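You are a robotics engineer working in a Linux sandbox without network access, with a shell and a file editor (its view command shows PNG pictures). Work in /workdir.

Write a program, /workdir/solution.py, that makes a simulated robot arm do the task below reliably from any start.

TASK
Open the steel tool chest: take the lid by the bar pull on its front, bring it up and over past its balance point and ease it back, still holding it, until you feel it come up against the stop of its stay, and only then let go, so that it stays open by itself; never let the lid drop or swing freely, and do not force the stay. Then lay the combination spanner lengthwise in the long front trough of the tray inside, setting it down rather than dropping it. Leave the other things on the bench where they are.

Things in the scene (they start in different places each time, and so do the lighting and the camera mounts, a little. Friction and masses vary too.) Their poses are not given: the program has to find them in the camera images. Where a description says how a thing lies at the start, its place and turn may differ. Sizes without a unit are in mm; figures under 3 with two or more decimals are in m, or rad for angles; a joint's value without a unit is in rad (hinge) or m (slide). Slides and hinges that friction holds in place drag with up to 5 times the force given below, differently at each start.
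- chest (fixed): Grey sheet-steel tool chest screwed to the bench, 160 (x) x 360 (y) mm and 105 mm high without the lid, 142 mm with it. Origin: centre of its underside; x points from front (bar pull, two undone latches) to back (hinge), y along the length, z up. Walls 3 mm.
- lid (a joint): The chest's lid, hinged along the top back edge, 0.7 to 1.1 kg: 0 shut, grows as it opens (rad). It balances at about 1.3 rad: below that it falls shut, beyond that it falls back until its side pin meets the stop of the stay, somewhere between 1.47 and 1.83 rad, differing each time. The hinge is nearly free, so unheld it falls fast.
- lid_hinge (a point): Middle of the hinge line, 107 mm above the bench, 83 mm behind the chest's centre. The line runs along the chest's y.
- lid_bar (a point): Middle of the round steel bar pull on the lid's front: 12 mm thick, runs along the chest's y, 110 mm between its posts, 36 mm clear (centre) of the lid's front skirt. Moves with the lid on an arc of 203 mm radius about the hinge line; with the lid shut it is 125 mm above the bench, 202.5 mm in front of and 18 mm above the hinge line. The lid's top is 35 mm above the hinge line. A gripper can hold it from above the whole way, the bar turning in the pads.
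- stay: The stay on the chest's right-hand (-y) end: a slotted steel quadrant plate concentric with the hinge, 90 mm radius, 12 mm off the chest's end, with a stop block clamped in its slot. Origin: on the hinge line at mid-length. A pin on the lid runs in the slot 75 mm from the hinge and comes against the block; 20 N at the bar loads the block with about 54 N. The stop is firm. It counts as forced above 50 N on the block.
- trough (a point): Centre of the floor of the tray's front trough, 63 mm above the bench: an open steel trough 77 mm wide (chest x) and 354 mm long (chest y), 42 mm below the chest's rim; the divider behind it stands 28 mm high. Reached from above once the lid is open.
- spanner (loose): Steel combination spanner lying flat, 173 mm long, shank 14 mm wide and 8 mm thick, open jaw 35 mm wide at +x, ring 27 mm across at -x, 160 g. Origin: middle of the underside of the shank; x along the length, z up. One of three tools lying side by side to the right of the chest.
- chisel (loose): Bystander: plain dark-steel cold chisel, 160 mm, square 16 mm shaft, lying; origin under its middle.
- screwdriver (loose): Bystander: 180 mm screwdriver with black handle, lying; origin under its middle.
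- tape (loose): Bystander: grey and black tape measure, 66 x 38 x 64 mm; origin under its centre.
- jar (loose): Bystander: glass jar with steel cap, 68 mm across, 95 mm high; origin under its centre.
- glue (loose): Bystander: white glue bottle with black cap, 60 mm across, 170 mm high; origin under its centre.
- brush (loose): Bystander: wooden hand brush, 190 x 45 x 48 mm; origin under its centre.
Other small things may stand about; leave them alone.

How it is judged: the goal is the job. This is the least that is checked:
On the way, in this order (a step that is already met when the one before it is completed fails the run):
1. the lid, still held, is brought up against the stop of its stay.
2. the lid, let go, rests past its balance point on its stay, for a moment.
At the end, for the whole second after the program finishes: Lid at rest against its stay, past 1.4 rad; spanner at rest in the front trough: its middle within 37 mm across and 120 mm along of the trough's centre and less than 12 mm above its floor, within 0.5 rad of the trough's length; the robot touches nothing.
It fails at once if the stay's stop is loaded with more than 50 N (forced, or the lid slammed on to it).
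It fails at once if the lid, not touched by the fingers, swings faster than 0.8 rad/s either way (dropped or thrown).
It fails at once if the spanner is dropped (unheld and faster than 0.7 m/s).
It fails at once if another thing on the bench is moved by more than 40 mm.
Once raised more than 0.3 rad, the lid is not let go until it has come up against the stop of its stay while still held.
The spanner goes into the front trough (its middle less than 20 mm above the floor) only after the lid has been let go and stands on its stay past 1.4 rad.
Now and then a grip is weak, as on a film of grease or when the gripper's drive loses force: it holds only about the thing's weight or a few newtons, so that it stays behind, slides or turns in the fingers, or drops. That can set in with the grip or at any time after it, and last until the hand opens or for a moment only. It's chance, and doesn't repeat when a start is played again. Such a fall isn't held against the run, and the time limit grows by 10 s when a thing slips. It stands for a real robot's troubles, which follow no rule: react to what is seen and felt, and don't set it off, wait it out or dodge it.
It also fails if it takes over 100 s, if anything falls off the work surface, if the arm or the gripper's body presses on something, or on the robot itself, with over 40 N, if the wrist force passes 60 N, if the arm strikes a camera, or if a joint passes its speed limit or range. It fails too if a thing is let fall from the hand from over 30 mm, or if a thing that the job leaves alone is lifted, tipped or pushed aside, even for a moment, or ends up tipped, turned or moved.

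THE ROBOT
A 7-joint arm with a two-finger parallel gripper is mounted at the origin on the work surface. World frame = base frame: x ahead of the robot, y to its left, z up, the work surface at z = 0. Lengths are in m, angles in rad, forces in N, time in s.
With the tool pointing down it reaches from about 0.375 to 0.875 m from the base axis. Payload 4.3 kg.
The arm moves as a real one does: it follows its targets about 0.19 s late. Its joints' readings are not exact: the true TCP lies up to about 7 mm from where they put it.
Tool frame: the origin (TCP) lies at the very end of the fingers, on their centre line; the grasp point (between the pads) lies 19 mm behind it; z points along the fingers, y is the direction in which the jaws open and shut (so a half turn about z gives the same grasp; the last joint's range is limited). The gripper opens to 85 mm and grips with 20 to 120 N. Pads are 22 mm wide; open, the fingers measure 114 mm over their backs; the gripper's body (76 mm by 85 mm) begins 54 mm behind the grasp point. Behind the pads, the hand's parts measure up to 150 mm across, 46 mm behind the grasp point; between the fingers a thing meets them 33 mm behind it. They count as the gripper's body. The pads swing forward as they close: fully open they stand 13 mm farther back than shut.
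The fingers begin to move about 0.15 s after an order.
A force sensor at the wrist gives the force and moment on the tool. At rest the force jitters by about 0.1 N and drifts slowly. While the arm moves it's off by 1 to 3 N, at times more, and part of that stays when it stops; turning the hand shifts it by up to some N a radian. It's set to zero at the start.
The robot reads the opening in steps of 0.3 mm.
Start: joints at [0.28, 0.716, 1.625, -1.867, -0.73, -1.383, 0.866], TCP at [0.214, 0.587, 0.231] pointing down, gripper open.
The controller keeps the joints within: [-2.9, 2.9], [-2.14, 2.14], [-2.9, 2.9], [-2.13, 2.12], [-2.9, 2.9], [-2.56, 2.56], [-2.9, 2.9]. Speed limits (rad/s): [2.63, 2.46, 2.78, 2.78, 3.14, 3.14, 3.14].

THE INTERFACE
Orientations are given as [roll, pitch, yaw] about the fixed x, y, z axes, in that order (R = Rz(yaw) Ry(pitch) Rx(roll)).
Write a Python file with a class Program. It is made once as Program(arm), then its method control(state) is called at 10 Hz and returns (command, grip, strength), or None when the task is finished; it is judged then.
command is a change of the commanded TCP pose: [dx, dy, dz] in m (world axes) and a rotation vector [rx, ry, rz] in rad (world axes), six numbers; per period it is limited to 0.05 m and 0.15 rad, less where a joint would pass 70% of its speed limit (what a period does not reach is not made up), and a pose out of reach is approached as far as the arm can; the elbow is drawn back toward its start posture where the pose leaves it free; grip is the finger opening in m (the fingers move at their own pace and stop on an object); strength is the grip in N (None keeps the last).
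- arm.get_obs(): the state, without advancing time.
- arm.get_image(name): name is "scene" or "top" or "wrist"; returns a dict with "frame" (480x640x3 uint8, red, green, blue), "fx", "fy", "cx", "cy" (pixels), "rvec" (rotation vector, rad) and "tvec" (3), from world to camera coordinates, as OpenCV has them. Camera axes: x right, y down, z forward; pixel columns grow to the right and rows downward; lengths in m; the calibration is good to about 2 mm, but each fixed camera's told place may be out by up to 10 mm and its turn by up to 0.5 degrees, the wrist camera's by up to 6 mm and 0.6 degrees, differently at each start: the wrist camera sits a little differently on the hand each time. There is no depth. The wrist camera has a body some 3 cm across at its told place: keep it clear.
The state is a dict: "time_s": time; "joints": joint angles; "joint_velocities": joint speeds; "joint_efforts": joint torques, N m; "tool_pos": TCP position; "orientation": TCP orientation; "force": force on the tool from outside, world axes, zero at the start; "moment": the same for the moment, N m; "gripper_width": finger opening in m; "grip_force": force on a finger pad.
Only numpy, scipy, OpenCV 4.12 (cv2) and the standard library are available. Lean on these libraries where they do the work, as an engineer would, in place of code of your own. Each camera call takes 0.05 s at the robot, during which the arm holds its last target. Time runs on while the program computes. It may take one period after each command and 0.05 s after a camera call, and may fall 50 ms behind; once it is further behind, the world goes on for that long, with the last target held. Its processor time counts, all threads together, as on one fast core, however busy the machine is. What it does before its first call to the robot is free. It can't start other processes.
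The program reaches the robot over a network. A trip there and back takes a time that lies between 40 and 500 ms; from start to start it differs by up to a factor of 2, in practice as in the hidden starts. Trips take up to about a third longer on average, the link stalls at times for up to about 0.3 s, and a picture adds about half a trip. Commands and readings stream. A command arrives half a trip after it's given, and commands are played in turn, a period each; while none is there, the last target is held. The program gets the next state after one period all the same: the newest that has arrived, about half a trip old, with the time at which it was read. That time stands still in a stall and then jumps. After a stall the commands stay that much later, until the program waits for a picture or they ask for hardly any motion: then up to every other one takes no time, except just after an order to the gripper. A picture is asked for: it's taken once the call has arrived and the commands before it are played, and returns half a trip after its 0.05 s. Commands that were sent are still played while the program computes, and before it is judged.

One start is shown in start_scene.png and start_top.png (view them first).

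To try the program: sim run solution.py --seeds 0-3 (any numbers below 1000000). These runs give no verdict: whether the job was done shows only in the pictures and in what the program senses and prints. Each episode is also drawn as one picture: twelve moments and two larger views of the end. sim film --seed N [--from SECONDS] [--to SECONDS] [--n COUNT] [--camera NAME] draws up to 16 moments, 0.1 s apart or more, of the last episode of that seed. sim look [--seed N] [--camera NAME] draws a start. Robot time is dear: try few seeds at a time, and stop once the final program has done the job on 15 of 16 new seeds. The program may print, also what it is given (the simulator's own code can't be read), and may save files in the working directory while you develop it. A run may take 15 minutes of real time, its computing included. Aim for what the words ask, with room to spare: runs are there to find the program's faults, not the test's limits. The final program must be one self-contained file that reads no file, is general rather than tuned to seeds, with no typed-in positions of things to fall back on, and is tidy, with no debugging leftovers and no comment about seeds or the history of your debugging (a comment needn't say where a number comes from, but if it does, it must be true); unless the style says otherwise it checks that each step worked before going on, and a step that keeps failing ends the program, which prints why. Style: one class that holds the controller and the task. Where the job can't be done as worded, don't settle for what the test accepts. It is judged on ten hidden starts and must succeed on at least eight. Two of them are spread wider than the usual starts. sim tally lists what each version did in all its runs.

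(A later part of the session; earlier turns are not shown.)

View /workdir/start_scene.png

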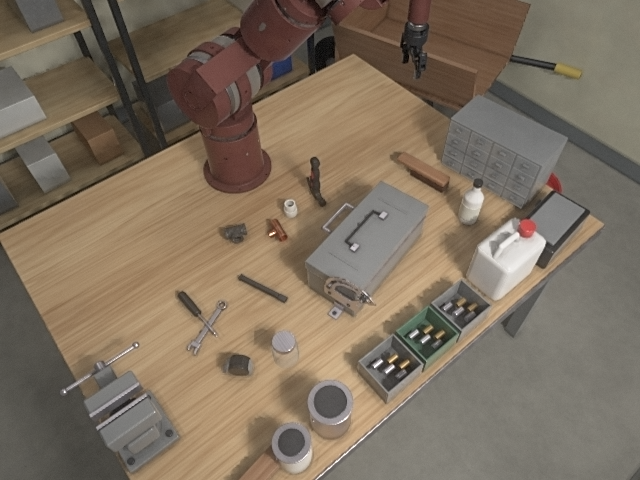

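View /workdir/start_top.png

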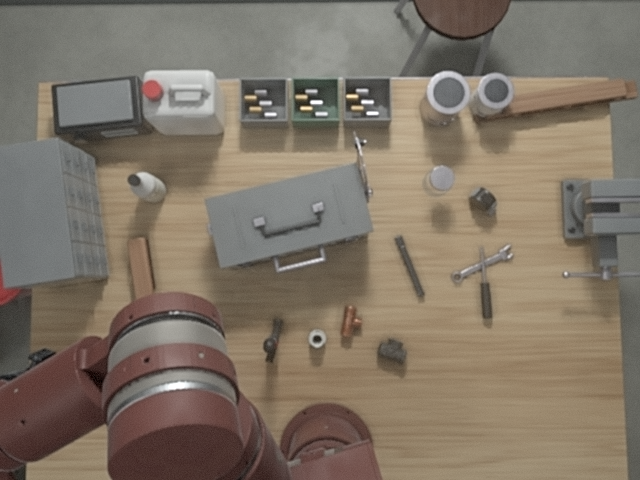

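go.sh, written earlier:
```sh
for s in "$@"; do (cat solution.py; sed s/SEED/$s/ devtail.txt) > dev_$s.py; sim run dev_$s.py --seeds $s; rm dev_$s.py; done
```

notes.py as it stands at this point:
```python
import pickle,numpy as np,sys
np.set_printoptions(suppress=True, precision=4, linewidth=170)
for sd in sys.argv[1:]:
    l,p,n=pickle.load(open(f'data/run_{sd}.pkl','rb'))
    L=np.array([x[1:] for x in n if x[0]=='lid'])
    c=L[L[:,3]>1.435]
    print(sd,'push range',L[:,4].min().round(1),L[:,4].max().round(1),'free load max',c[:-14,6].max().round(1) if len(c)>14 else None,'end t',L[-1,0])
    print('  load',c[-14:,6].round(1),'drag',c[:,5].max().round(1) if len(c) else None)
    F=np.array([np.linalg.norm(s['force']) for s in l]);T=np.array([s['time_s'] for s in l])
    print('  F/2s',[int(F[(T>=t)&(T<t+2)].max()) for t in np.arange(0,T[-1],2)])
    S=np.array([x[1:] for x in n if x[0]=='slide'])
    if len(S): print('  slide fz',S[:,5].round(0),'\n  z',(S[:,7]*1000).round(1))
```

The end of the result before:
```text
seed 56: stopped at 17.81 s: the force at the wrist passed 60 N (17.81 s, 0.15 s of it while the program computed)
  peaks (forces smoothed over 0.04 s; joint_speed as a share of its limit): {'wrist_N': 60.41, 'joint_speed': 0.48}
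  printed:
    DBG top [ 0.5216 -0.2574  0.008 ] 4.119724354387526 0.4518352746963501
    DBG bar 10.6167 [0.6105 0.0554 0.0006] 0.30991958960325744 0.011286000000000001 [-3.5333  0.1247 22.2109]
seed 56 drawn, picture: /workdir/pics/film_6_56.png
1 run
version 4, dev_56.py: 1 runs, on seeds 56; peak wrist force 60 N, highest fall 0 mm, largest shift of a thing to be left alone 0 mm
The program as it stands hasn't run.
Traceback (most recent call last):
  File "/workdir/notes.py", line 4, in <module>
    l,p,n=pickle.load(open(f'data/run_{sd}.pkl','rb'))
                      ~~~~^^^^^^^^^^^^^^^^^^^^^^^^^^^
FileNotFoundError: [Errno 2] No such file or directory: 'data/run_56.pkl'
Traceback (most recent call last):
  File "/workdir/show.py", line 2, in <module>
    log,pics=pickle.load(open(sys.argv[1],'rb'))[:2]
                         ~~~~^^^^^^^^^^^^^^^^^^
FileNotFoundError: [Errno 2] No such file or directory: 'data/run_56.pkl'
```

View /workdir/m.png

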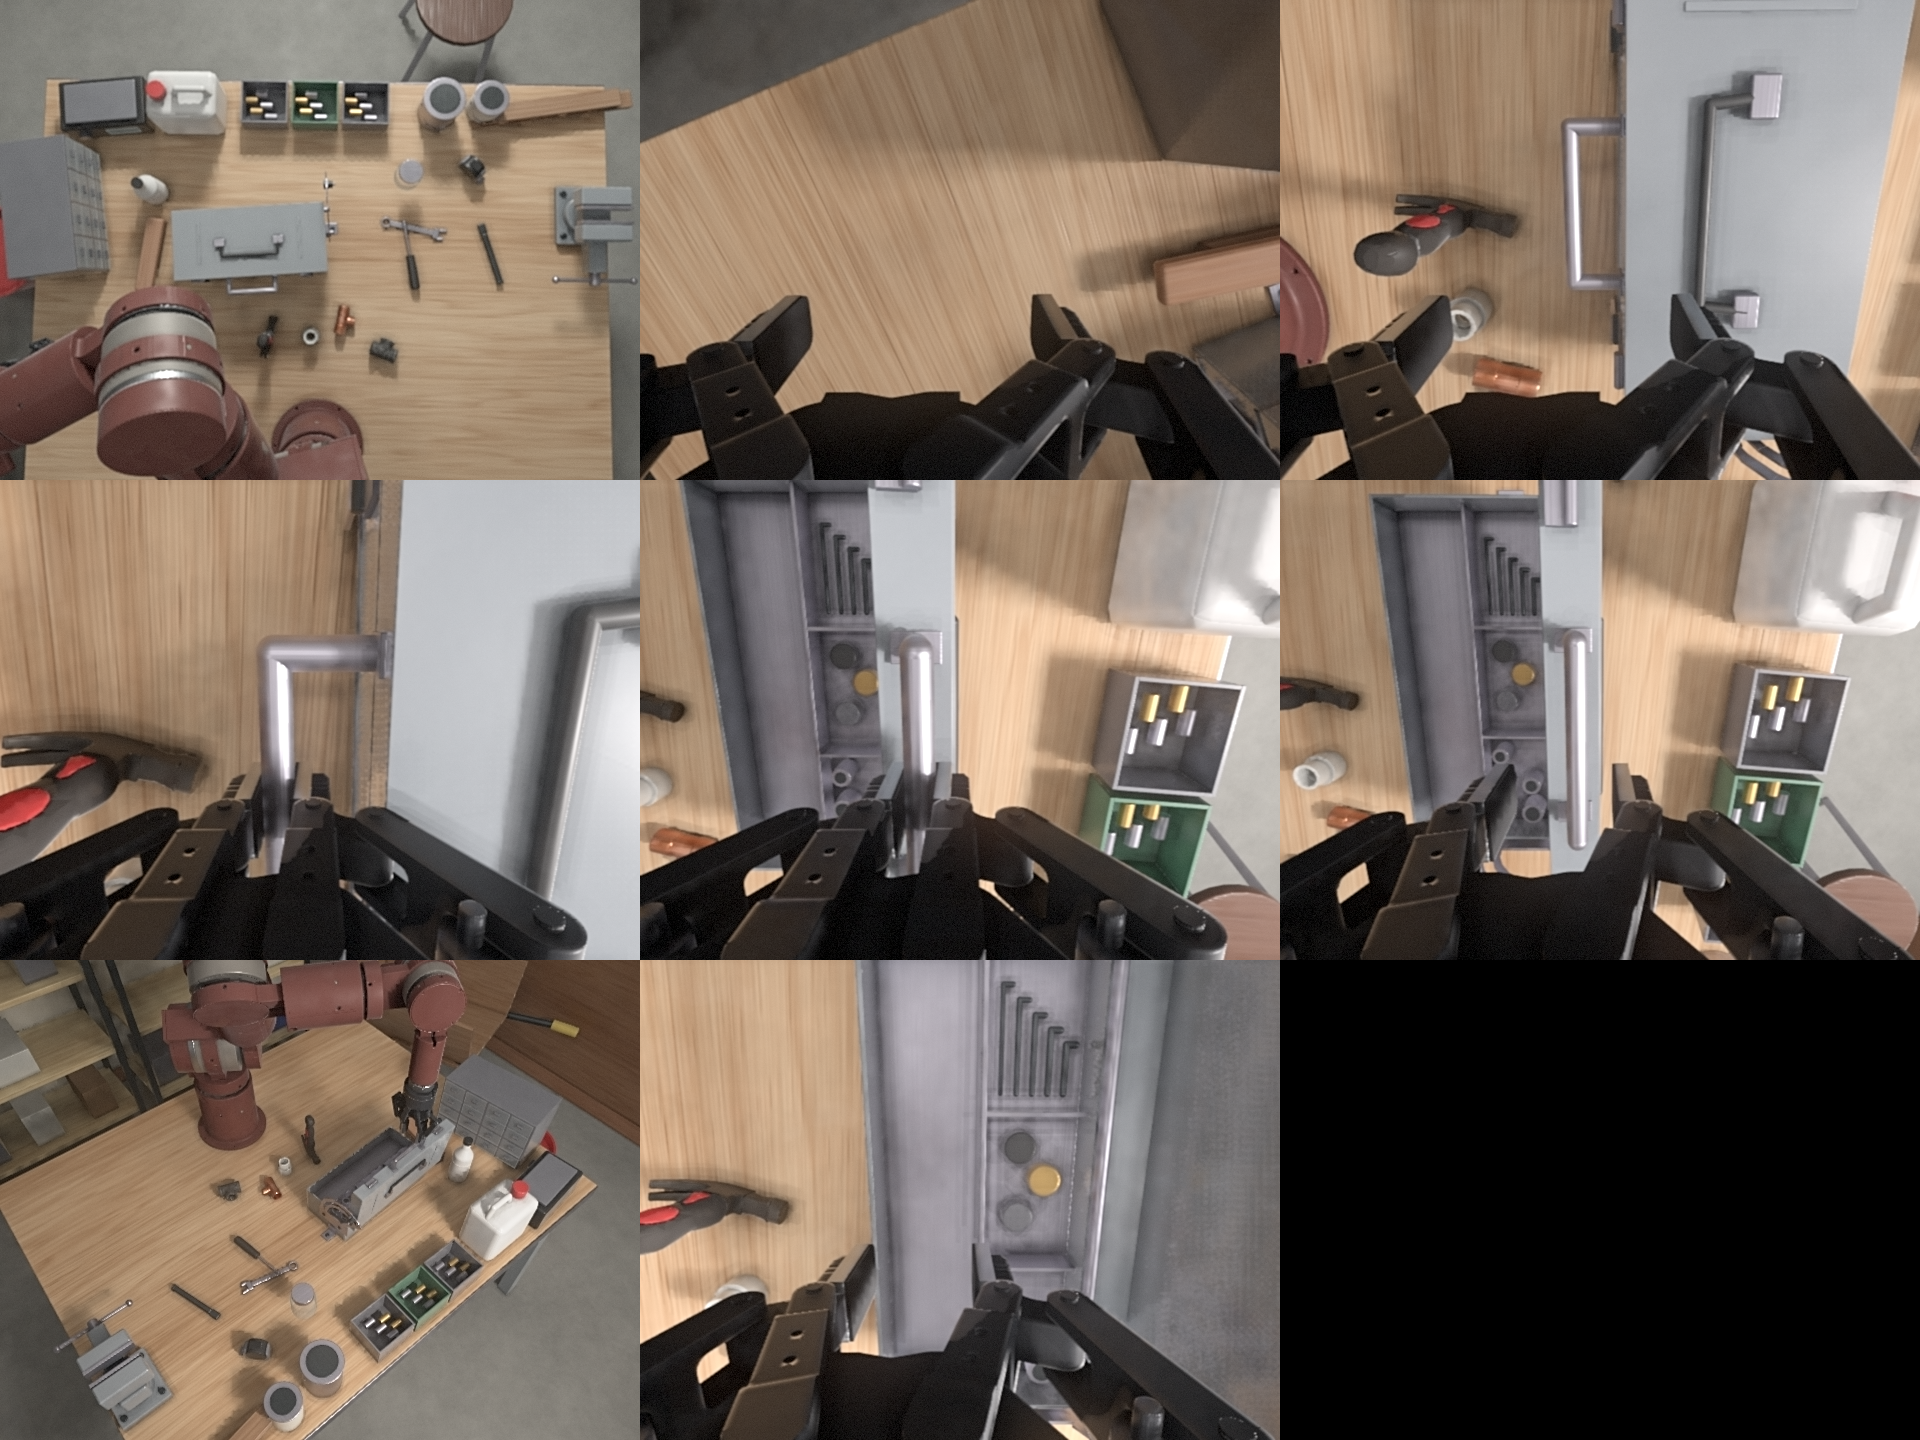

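```bash
cd /workdir; sim film --seed 56 --from 14 --to 17.8 --n 8 --camera wrist
cat > devtail.txt <<'E'

import pickle
_P = Program
np.set_printoptions(suppress=True, precision=4, linewidth=170)
class Program(_P):
    def __init__(s, arm):
        s.f = open('data/run_SEED.pkl', 'wb')
        super().__init__(arm)
    def put(s, i, x): pickle.dump((i, x), s.f); s.f.flush()
    def note(s, k, *v): s.put(2, (k, s.state['time_s'], s.state['gripper_width'], s.state['grip_force'], *v))
    def picture(s, n):
        r = super().picture(n); s.put(1, (n, dict(frame=r[0], P=r[1], chest=(s.chest, s.chest_yaw), pose=s.pose), s.state)); return r
    def control(s, st):
        s.put(0, dict(st, pose=s.pose.copy()))
        return super().control(st)
E
cat > ld.py <<'E'
import pickle
def load(sd):
    o=([],[],[]);f=open(f'data/run_{sd}.pkl','rb')
    try:
        while 1: i,x=pickle.load(f);o[i].append(x)
    except EOFError: return o
E
sed -i "s/l,p,n=pickle.load.*/from ld import load; l,p,n=load(sd)/" notes.py; sed -i "s/^log,pics=.*/from ld import load; log,pics,_=load(sys.argv[1])/" show.py; mv data/run_4.pkl data/old4.pkl
bash go.sh 56; python3 -c "
from ld import load;import numpy as np
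np.set_printoptions(suppress=True, precision=3, linewidth=170)
l,p,n=load(56)
d={s['time_s']:s for s in l}
for x in [x for x in n if x[0]=='lid'][:110]: print(np.array(x[1:])*[1,1000,1,1,1,1,1,1],d[x[1]]['force'].round(1),d[x[1]]['joints'][1:4],d[x[1]]['tool_pos'][2].round(4))"
```

```text
picture: /workdir/pics/part_0_56.png
seed 56: stopped at 17.80 s: the force at the wrist passed 60 N (17.8 s, 0.14 s of it while the program computed)
  peaks (forces smoothed over 0.04 s; joint_speed as a share of its limit): {'wrist_N': 60.19, 'joint_speed': 0.48}
  printed:
    DBG top [ 0.5216 -0.2574  0.008 ] 4.119724354387526 0.4518352746963501
    DBG bar 10.6167 [0.6105 0.0554 0.0006] 0.31025175394156057 0.011286000000000001 [-3.5623  0.1382 22.4779]
seed 56 drawn, picture: /workdir/pics/film_7_56.png
1 run
[ 10.617  11.286  30.667   0.      5.046 -22.166   0.      0.   ] [-3.6  0.1 22.5] [ 0.458  0.461 -2.102] 0.1043
[ 10.717  11.286  30.667   0.003   5.128 -22.084   0.      0.   ] [-3.6  0.2 22.4] [ 0.458  0.461 -2.102] 0.1043
[ 10.817  11.286  30.667   0.009   5.29  -22.009   0.      0.   ] [-3.6  0.2 22.4] [ 0.458  0.461 -2.102] 0.1043
[ 10.917  11.286  30.667   0.018   5.482 -22.017   0.      0.   ] [-3.6  0.2 22.4] [ 0.458  0.461 -2.102] 0.1043
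[ 11.008  11.286  30.667   0.03    5.71  -21.859   0.      0.   ] [-3.6  0.2 22.3] [ 0.458  0.461 -2.102] 0.1043
[ 11.108  11.286  30.567   0.045   5.95  -20.428   0.      0.   ] [-3.8  0.4 21. ] [ 0.458  0.461 -2.102] 0.1043
[ 11.217  11.286  27.929   0.063 -10.757   3.177   0.     -0.095] [ 7.6  8.7 -4.8] [ 0.456  0.461 -2.102] 0.1049
[ 11.317  11.286  28.159   0.084 -20.971   2.993   0.     -0.395] [ 24.1 -10.   -6.6] [ 0.453  0.462 -2.102] 0.1067
[ 11.417  11.286  28.084   0.108 -20.271   3.106   0.     -0.68 ] [23.  -9.5 -7.1] [ 0.447  0.465 -2.099] 0.1099
[ 11.508  11.286  27.975   0.133 -19.179   3.792   0.     -0.944] [20.9 -7.5 -8. ] [ 0.442  0.469 -2.095] 0.1133
[ 11.617  11.286  27.905   0.158 -18.736   4.164   0.     -1.198] [20.1 -7.5 -8.7] [ 0.435  0.473 -2.09 ] 0.1176
[ 11.708  11.286  27.969   0.183 -15.935   3.787   0.     -1.397] [17.3 -8.  -8. ] [ 0.429  0.478 -2.085] 0.1217
[ 11.808  11.286  28.03    0.208 -13.95    4.202   0.     -1.556] [14.9 -7.8 -8.1] [ 0.422  0.482 -2.078] 0.1263
[ 11.917  11.286  28.014   0.233 -11.931   4.919   0.     -1.675] [12.5 -7.9 -8.5] [ 0.415  0.487 -2.07 ] 0.1314
[12.017 11.286 28.11   0.258 -9.509  3.835  0.    -1.745] [ 9.9 -6.7 -6.9] [ 0.409  0.492 -2.063] 0.1361
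[12.117 11.286 27.92   0.283 -7.764  4.766  0.    -1.78 ] [ 7.9 -7.5 -7.3] [ 0.403  0.496 -2.055] 0.1407
[12.217 11.286 28.04   0.308 -4.887  3.751  0.    -1.78 ] [ 5.2 -7.2 -5.4] [ 0.398  0.5   -2.047] 0.1454
[12.258 11.286 27.947  0.333 -4.414  4.222  0.    -1.78 ] [ 4.3 -7.  -5.7] [ 0.396  0.502 -2.044] 0.1473
[12.408 11.286 27.996  0.358 -0.079  3.696  0.    -1.78 ] [ 0.4 -7.3 -3.4] [ 0.388  0.508 -2.031] 0.1541
[12.517 11.286 27.99   0.383  2.72   4.786  0.    -1.78 ] [-2.9 -6.9 -3.1] [ 0.384  0.511 -2.024] 0.1579
[12.617 11.286 27.812  0.408 -0.698  4.923  0.    -1.78 ] [ 0.  -6.7 -4.7] [ 0.382  0.513 -2.019] 0.1604
[12.717 11.286 27.808  0.433  1.105  4.815  0.    -1.78 ] [-1.4 -7.5 -3.7] [ 0.379  0.516 -2.011] 0.1638
[12.817 11.286 27.883  0.458  5.134  5.416  0.    -1.78 ] [-5.5 -7.5 -2. ] [ 0.376  0.519 -2.002] 0.1681
[12.917 11.286 27.984  0.483  7.737  5.667  0.    -1.745] [-7.9 -7.5 -0.6] [ 0.372  0.523 -1.992] 0.1725
[13.017 11.286 28.048  0.508 10.059  5.928  0.    -1.664] [-10.2  -7.3   0.7] [ 0.369  0.527 -1.982] 0.1769
[13.108 11.286 28.259  0.533 13.494  5.387  0.    -1.514] [-12.7  -7.7   3.4] [ 0.366  0.531 -1.973] 0.1808
[13.217 11.286 28.413  0.558 17.037  6.61   0.    -1.294] [-16.2  -8.1   4.9] [ 0.364  0.539 -1.962] 0.1854
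[13.317 11.286 28.617  0.583 20.427  7.506  0.    -1.005] [-19.3  -8.4   6.8] [ 0.361  0.548 -1.953] 0.1896
[13.408 11.286 28.818  0.608 22.965  7.186  0.    -0.666] [-20.  -11.3   9.2] [ 0.359  0.559 -1.945] 0.1934
[13.508 11.286 28.895  0.633 24.676  7.971  0.    -0.292] [-20.1 -16.1  10.3] [ 0.357  0.572 -1.936] 0.1975
[13.608 11.286 28.912  0.658 25.646  8.111  0.     0.101] [-18.5 -22.8  11.4] [ 0.355  0.587 -1.928] 0.2015
[13.708 11.286 29.173  0.683 28.656  8.014  0.     0.554] [-21.6 -19.1  14.2] [ 0.353  0.604 -1.919] 0.2056
[13.817 11.286 29.326  0.708 31.097  8.224  0.     1.056] [-22.7 -20.6  16.4] [ 0.351  0.625 -1.911] 0.2101
[13.9   11.286 29.409  0.733 32.416  9.011  0.     1.584] [-23.6 -21.1  17.6] [ 0.35   0.643 -1.905] 0.2134
[14.017 11.286 29.601  0.758 34.751  9.278  0.     2.159] [-25.  -21.2  19.8] [ 0.349  0.669 -1.896] 0.2181
[14.108 11.286 29.695  0.758 36.053  8.975  0.     2.76 ] [-25.8 -20.9  21. ] [ 0.348  0.691 -1.889] 0.2218
[14.208 11.286 29.703  0.758 37.022  7.983  0.     3.381] [-25.6 -20.9  22.4] [ 0.348  0.716 -1.882] 0.2257
[14.308 11.286 29.71   0.758 37.348  6.756  0.     4.   ] [-24.9 -20.8  23.5] [ 0.348  0.742 -1.874] 0.2297
[14.408 11.286 29.889  0.758 40.589  6.308  0.     4.   ] [-26.5 -21.7  26.2] [ 0.348  0.769 -1.87 ] 0.2328
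[14.517 11.286 30.258  0.758 43.535  5.278  0.     4.   ] [-28.8 -18.7  29.1] [ 0.347  0.796 -1.87 ] 0.2352
[14.617 11.286 30.239  0.758 43.535  4.902  0.     4.   ] [-29.1 -16.6  29.3] [ 0.345  0.82  -1.87 ] 0.2375
[14.708 11.286 29.324  0.758 34.857  4.085  0.     4.   ] [-22.5 -16.5  23.4] [ 0.344  0.84  -1.873] 0.2387
[14.817 11.286 28.295  0.761 23.89   3.823  0.     4.   ] [-14.7 -16.2  15.4] [ 0.342  0.862 -1.879] 0.239
[14.9   11.286 28.487  0.767 24.964  3.465  0.     4.   ] [-15.1 -16.1  16.5] [ 0.342  0.878 -1.884] 0.239
[15.017 11.286 28.301  0.776 23.634  4.263  0.     4.   ] [-14.6 -16.4  15.2] [ 0.342  0.899 -1.888] 0.239
[15.108 11.286 28.071  0.788 21.295  4.358  0.     4.   ] [-12.9 -16.4  13.5] [ 0.342  0.914 -1.892] 0.2392
[15.217 11.286 27.702  0.803 17.262  4.869  0.     4.   ] [-10.5 -16.1  10.3] [ 0.342  0.931 -1.894] 0.2399
[15.317 11.286 27.043  0.821 10.397  4.301  0.     4.   ] [ -5.7 -15.2   5.5] [ 0.342  0.947 -1.894] 0.2412
[15.408 11.286 26.128  0.842 -1.809  1.95   0.     4.   ] [  3.9 -14.8  -2.7] [ 0.342  0.961 -1.894] 0.2424
[ 15.508  11.286  25.255   0.866 -13.191   1.521   0.      3.856] [ 11.7 -16.5 -11.7] [ 0.343  0.977 -1.894] 0.2433
[ 15.617  11.286  25.249   0.891 -13.28    1.858   0.      3.711] [ 11.3 -16.9 -12.1] [ 0.347  0.994 -1.892] 0.2442
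[15.717 11.286 25.735  0.916 -6.19   2.397  0.     3.707] [  6.4 -16.7  -6.6] [ 0.351  1.012 -1.885] 0.2462
[15.8   11.286 26.222  0.941  0.843  3.51   0.     3.707] [  1.5 -16.9  -1.1] [ 0.355  1.027 -1.878] 0.2485
[15.917 11.286 27.038  0.966 11.692  4.903  0.     3.821] [ -5.2 -17.5   7.7] [ 0.362  1.049 -1.866] 0.2518
[16.017 11.286 28.013  0.991 22.671  6.189  0.     4.   ] [-11.5 -18.1  17. ] [ 0.37   1.07  -1.856] 0.2546
[16.1   11.286 28.563  1.016 27.83   6.862  0.     4.   ] [-14.1 -18.2  21.7] [ 0.376  1.088 -1.847] 0.257
[16.208 11.286 29.394  1.041 33.992  7.42   0.     4.   ] [-17.  -17.5  27.5] [ 0.386  1.112 -1.835] 0.26
[16.3   11.286 29.92   1.066 38.481  7.968  0.     4.   ] [-18.4 -18.5  31.9] [ 0.395  1.133 -1.824] 0.2625
[16.417 11.286 30.232  1.066 39.945  7.     0.     4.   ] [-18.2 -18.   33.7] [ 0.407  1.159 -1.811] 0.2656
[16.508 11.286 30.492  1.066 40.951  5.41   0.     4.   ] [-17.1 -18.   35.2] [ 0.417  1.178 -1.8  ] 0.268
[16.617 11.286 30.985  1.066 44.746  4.73   0.     4.   ] [-17.9 -18.6  39. ] [ 0.429  1.2   -1.787] 0.2706
[16.717 11.286 32.012  1.066 53.094  3.395  0.     4.   ] [-19.5 -20.7  47.1] [ 0.439  1.219 -1.778] 0.2723
[16.817 11.286 31.995  1.066 52.762  3.195  0.     4.   ] [-19.2 -20.5  46.9] [ 0.446  1.237 -1.777] 0.273
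[16.908 11.286 30.362  1.066 36.759  2.717  0.     4.   ] [-12.6 -18.4  32.5] [ 0.45   1.253 -1.777] 0.2739
[17.008 11.286 28.68   1.066 19.308  1.892  0.     4.   ] [ -5.1 -16.2  16.8] [ 0.454  1.27  -1.777] 0.2749
[17.1   11.286 28.422  1.069 16.884  1.974  0.     4.   ] [ -4.5 -15.1  14.6] [ 0.458  1.284 -1.777] 0.2756
[17.217 11.286 28.972  1.075 21.516  1.171  0.     4.   ] [ -5.5 -15.2  19.2] [ 0.462  1.303 -1.781] 0.2755
[17.308 11.286 28.897  1.084 20.835  1.443  0.     4.   ] [ -5.1 -15.9  18.6] [ 0.466  1.317 -1.784] 0.2755
[17.408 11.286 28.733  1.096 19.498  2.363  0.     4.   ] [ -5.3 -15.7  17.1] [ 0.47   1.331 -1.786] 0.2755
[17.5   11.286 28.79   1.111 19.989  2.864  0.     4.   ] [ -5.7 -15.5  17.5] [ 0.475  1.343 -1.787] 0.2757
[17.608 11.286 29.896  1.129 30.906  3.562  0.     4.   ] [ -9.7 -16.6  27.7] [ 0.481  1.358 -1.787] 0.2758
[17.708 11.286 31.899  1.15  50.465  5.192  0.     4.   ] [-16.7 -18.9  46. ] [ 0.488  1.37  -1.787] 0.2756
```

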